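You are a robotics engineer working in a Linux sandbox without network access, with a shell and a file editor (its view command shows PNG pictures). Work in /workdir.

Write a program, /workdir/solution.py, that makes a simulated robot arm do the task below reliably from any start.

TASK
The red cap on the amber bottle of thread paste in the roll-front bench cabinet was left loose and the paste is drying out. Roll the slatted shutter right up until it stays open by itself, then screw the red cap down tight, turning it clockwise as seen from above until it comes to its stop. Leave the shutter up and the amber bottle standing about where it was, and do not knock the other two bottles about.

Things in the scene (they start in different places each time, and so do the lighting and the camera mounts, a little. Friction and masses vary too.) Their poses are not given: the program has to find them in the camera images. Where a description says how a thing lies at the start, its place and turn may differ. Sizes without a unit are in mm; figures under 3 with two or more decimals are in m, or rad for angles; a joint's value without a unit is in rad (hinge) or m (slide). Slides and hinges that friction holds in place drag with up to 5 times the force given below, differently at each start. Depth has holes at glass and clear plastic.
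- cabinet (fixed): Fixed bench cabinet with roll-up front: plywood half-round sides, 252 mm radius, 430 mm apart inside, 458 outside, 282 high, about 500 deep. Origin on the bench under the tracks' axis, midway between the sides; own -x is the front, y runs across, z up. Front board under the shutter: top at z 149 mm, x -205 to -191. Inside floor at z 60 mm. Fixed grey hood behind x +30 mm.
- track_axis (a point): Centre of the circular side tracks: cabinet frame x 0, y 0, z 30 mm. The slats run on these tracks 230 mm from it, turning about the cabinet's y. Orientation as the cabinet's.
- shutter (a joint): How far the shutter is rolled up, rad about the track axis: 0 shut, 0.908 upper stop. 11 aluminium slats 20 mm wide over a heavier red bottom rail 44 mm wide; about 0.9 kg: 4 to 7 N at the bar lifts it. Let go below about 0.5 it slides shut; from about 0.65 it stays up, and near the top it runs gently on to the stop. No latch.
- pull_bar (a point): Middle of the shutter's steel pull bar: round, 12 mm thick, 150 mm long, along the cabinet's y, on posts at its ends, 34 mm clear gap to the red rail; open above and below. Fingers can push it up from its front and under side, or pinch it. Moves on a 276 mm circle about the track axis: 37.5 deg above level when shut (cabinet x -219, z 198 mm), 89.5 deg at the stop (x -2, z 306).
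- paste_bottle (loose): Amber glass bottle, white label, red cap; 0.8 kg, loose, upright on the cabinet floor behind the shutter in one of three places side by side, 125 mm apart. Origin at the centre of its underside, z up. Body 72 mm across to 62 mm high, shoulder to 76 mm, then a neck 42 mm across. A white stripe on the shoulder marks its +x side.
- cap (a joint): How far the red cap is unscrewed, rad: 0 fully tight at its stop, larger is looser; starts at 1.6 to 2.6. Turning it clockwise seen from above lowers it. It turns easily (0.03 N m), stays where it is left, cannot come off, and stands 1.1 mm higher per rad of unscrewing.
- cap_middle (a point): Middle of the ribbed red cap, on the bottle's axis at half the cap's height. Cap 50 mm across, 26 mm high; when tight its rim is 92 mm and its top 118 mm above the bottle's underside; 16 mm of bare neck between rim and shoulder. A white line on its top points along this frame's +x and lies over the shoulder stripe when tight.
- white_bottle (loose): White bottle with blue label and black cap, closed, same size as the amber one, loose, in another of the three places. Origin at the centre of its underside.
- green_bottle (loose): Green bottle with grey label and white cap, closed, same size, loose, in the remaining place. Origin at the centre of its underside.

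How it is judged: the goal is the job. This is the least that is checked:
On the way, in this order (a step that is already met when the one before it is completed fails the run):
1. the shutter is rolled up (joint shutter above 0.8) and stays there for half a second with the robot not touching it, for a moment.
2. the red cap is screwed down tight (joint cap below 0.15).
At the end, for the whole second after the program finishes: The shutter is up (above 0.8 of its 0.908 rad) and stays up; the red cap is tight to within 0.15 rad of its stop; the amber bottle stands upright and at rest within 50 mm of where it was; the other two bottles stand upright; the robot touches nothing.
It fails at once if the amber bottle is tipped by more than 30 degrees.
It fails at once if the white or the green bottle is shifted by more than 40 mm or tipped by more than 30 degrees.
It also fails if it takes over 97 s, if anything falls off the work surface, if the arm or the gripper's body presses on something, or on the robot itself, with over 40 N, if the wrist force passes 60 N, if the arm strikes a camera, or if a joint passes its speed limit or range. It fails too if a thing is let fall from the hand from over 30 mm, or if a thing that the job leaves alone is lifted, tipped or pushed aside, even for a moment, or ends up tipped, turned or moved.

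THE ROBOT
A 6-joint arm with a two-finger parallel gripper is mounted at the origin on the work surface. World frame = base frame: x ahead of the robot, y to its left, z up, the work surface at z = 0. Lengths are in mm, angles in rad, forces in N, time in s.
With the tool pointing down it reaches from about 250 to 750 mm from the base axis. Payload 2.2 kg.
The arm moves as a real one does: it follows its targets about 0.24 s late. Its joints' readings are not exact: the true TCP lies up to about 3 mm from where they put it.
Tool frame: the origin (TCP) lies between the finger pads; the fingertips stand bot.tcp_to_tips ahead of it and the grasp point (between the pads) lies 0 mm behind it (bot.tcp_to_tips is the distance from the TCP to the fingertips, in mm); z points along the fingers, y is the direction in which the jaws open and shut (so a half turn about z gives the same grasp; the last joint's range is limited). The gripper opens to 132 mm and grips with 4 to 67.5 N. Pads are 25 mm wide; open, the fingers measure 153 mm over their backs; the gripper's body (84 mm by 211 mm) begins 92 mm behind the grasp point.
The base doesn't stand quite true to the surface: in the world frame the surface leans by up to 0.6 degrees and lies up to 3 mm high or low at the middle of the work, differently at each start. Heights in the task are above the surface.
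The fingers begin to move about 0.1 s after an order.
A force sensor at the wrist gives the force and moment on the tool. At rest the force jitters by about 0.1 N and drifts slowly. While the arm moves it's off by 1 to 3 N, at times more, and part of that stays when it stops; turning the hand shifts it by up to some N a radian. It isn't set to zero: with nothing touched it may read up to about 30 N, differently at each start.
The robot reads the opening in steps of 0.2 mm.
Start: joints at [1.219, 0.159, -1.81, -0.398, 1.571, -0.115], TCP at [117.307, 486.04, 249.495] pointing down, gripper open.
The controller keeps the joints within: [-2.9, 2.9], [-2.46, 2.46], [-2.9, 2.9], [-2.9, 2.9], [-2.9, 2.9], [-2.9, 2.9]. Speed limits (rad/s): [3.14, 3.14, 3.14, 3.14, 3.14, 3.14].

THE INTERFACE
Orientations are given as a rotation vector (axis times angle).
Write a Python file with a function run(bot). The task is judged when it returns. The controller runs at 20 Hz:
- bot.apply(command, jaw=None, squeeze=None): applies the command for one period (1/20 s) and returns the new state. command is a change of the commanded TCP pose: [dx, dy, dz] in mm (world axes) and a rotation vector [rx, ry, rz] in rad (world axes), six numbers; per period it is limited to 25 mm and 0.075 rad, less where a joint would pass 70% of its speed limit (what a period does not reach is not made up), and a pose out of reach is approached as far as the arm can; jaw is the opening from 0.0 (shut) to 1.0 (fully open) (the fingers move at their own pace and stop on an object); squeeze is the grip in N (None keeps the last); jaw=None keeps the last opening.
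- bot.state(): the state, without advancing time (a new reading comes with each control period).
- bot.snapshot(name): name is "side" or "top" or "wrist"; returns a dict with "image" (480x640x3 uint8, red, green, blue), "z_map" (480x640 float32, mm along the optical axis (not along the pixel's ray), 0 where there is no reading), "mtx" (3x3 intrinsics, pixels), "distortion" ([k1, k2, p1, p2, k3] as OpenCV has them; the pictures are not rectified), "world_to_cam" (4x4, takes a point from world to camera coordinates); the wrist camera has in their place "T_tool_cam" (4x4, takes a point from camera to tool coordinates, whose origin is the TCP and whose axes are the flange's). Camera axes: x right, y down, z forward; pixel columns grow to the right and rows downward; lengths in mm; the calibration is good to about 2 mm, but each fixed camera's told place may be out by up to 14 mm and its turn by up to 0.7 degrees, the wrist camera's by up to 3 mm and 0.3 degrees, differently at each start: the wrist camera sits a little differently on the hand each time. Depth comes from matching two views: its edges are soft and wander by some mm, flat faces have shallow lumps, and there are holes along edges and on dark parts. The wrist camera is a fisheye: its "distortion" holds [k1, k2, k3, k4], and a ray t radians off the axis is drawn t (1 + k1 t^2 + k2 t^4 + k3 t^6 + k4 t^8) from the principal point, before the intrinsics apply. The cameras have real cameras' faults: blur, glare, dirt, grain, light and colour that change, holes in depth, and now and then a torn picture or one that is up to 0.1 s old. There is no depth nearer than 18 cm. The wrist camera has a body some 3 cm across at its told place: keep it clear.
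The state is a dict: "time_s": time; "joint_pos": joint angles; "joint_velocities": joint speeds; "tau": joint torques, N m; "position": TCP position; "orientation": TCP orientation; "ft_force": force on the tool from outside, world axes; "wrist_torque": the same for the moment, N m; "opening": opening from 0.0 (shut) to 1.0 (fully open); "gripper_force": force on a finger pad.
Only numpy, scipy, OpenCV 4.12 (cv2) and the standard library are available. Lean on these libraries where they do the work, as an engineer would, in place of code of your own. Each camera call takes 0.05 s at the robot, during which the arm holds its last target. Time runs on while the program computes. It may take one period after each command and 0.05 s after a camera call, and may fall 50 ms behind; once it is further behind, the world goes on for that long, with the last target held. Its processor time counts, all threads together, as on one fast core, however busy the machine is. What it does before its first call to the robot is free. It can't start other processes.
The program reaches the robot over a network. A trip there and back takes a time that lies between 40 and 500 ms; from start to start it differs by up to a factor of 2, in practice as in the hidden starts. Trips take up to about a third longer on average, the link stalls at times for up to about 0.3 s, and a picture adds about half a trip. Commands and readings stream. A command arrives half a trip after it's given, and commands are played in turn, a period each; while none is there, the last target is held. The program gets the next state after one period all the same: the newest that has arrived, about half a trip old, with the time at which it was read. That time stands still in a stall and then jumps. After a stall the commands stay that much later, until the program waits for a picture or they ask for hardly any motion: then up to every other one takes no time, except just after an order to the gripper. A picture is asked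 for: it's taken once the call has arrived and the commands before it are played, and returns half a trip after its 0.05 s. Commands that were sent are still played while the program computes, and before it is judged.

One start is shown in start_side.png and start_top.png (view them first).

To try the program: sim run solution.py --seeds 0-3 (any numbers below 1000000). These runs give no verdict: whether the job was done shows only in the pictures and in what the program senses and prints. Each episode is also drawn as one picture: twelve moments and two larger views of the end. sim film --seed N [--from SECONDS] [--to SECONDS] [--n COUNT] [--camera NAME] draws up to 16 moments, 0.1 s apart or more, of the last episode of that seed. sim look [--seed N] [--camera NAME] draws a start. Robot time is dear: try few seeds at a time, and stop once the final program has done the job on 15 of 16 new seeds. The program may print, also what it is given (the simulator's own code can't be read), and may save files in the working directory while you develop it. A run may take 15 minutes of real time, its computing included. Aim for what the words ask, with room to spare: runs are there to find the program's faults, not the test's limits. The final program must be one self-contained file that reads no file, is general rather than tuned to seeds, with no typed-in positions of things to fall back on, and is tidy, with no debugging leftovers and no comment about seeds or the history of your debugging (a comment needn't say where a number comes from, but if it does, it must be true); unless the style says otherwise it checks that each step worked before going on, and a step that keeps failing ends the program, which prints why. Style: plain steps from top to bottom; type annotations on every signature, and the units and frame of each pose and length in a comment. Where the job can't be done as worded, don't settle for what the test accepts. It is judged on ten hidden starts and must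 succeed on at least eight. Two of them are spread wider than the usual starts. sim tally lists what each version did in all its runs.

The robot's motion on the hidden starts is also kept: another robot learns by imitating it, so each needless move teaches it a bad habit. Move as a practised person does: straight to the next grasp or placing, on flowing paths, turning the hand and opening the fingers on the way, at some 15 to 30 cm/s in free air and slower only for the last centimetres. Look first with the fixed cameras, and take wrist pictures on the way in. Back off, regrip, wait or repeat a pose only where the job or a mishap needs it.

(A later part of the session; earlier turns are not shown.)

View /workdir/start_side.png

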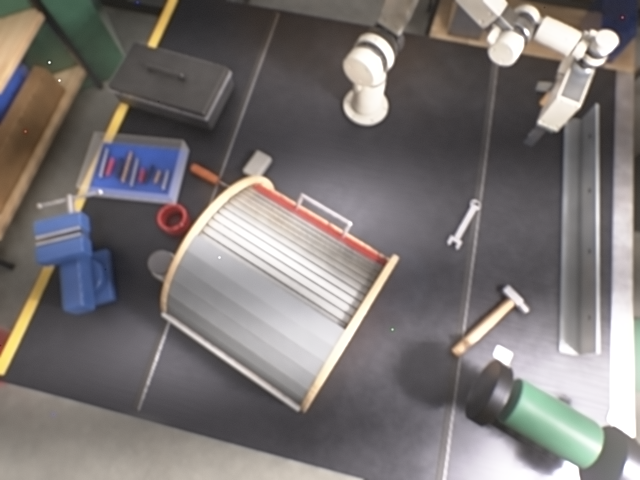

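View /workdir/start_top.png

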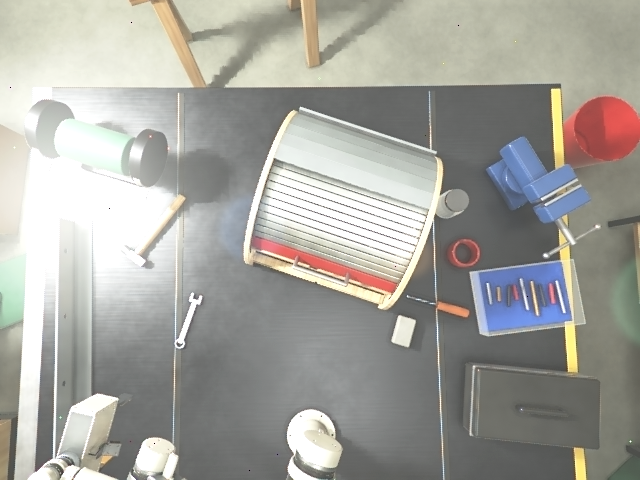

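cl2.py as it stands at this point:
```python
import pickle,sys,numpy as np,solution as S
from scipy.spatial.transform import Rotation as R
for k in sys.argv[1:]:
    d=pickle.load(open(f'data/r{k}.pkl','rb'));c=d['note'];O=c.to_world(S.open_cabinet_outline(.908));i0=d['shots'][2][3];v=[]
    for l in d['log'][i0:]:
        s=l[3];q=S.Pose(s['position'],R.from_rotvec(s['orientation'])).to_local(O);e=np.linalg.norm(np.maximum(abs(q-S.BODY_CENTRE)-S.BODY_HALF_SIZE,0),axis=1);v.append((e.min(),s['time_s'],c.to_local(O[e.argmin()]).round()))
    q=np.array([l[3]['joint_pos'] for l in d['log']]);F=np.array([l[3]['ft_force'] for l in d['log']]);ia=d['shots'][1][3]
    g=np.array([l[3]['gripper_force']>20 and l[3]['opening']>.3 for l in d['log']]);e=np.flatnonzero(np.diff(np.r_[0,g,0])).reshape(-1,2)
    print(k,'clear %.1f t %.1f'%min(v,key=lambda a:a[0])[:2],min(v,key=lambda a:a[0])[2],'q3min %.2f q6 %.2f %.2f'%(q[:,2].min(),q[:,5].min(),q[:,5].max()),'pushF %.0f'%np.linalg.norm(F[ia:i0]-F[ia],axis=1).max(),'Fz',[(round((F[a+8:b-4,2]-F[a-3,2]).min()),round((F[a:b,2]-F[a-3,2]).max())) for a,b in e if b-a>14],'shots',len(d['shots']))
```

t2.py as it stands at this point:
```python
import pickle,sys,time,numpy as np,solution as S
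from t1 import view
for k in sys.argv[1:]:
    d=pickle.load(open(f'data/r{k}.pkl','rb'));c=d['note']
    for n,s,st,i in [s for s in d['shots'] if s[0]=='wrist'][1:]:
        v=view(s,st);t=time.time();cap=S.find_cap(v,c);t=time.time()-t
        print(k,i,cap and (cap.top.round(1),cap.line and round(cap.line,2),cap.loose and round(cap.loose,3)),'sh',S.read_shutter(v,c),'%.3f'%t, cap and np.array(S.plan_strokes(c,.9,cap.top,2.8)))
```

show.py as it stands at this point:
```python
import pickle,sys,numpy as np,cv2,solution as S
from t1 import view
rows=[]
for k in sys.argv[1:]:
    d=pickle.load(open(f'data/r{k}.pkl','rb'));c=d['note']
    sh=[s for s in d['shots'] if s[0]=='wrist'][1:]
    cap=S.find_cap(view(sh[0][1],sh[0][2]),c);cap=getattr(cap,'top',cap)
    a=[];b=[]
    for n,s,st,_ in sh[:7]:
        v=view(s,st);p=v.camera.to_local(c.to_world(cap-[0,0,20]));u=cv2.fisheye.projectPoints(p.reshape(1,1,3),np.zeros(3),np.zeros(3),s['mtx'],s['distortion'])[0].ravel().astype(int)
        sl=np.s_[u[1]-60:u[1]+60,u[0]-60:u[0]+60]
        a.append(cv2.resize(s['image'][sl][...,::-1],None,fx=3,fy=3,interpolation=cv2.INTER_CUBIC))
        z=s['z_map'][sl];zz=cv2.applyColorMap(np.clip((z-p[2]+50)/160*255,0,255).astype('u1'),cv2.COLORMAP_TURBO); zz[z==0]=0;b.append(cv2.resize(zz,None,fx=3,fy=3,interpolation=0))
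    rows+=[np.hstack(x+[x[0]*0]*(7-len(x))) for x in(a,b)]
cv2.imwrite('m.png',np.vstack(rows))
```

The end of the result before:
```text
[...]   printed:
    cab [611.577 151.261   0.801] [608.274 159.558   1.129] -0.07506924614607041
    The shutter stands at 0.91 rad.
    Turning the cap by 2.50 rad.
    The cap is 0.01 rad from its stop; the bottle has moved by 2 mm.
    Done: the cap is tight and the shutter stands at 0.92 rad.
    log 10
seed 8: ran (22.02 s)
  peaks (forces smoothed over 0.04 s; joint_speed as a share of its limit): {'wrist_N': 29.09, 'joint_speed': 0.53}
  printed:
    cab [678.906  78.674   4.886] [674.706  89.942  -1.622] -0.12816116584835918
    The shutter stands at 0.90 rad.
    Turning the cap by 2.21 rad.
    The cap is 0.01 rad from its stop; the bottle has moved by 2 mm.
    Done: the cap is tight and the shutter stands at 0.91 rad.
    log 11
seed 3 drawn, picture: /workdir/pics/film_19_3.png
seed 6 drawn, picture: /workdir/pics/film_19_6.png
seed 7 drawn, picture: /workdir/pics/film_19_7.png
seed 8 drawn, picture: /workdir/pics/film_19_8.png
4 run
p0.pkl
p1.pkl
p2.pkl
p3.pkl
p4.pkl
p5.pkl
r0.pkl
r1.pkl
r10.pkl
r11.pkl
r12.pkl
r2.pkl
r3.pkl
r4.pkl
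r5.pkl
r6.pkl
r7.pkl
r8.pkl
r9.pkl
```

```bash
cd /workdir; python3 cl2.py 9 10 11 12; python3 t2.py 9 10 11 12; python3 show.py 9 10 11 12; cp m.png m2.png; python3 pl.py 9 11 12
```

View /workdir/m.png

View /workdir/m2.png

View /workdir/pics/film_19_3.png

```text
9 clear 9.5 t 18.5 [-130.  229.  246.] q3min -2.57 q6 -1.32 -0.11 pushF 9 Fz [(7, 15), (-6, 12)] shots 4
10 clear 8.4 t 18.1 [-24. -65. 265.] q3min -2.60 q6 -0.20 1.30 pushF 8 Fz [(6, 26), (2, 28)] shots 4
11 clear 40.4 t 19.1 [-24.  90. 265.] q3min -2.56 q6 -0.39 0.87 pushF 9 Fz [(4, 25), (0, 28)] shots 5
12 clear 20.7 t 21.9 [-118. -229.  253.] q3min -2.63 q6 -0.27 0.69 pushF 9 Fz [(2, 23), (1, 24), (3, 27)] shots 5
9 162 (array([-107.7,  118.9,  180.6]), 0.8, 1.853) sh 0.9035363930865524 0.016 [ 0.842 -0.092  3.   ]
9 386 (array([-105.5,  113.2,  178.7]), -1.3, 0.001) sh 0.9072775702504833 0.014 [0.725 0.025 4.   ]
10 148 (array([-117.5, -123.2,  180.1]), -2.01, 2.296) sh 0.9061115793036787 0.013 [ 0.077 -0.857  3.   ]
10 377 (array([-115.7, -123.5,  177.9]), 1.75, 0.008) sh 0.9173787704727515 0.013 [ 0.077 -0.857  3.   ]
11 153 (array([-116. ,    0.3,  180.7]), 2.36, None) sh 0.8981780277105644 0.010 [ 0.7 -0.7  2. ]
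11 180 (array([-113.8,   -1.6,  180.6]), 2.41, 2.008) sh 0.906113196048903 0.010 [ 0.7 -0.7  2. ]
11 395 (array([-112.1,   -3.4,  178.4]), 0.19, 0.006) sh 0.9087644130555315 0.010 [ 0.7 -0.7  2. ]
12 159 (array([-115.4, -121.2,  178.5]), 0.05, None) sh 0.8964973459555604 0.010 [ 0.077 -0.857  3.   ]
12 186 (array([-115.1, -124.9,  179.6]), 0.2, 2.335) sh 0.9070690491520336 0.011 [ 0.077 -0.857  3.   ]
12 478 (array([-118.9, -127.3,  177.1]), -2.42, -0.012) sh 0.9046610419248511 0.011 [ 0.077 -0.857  3.   ]
```

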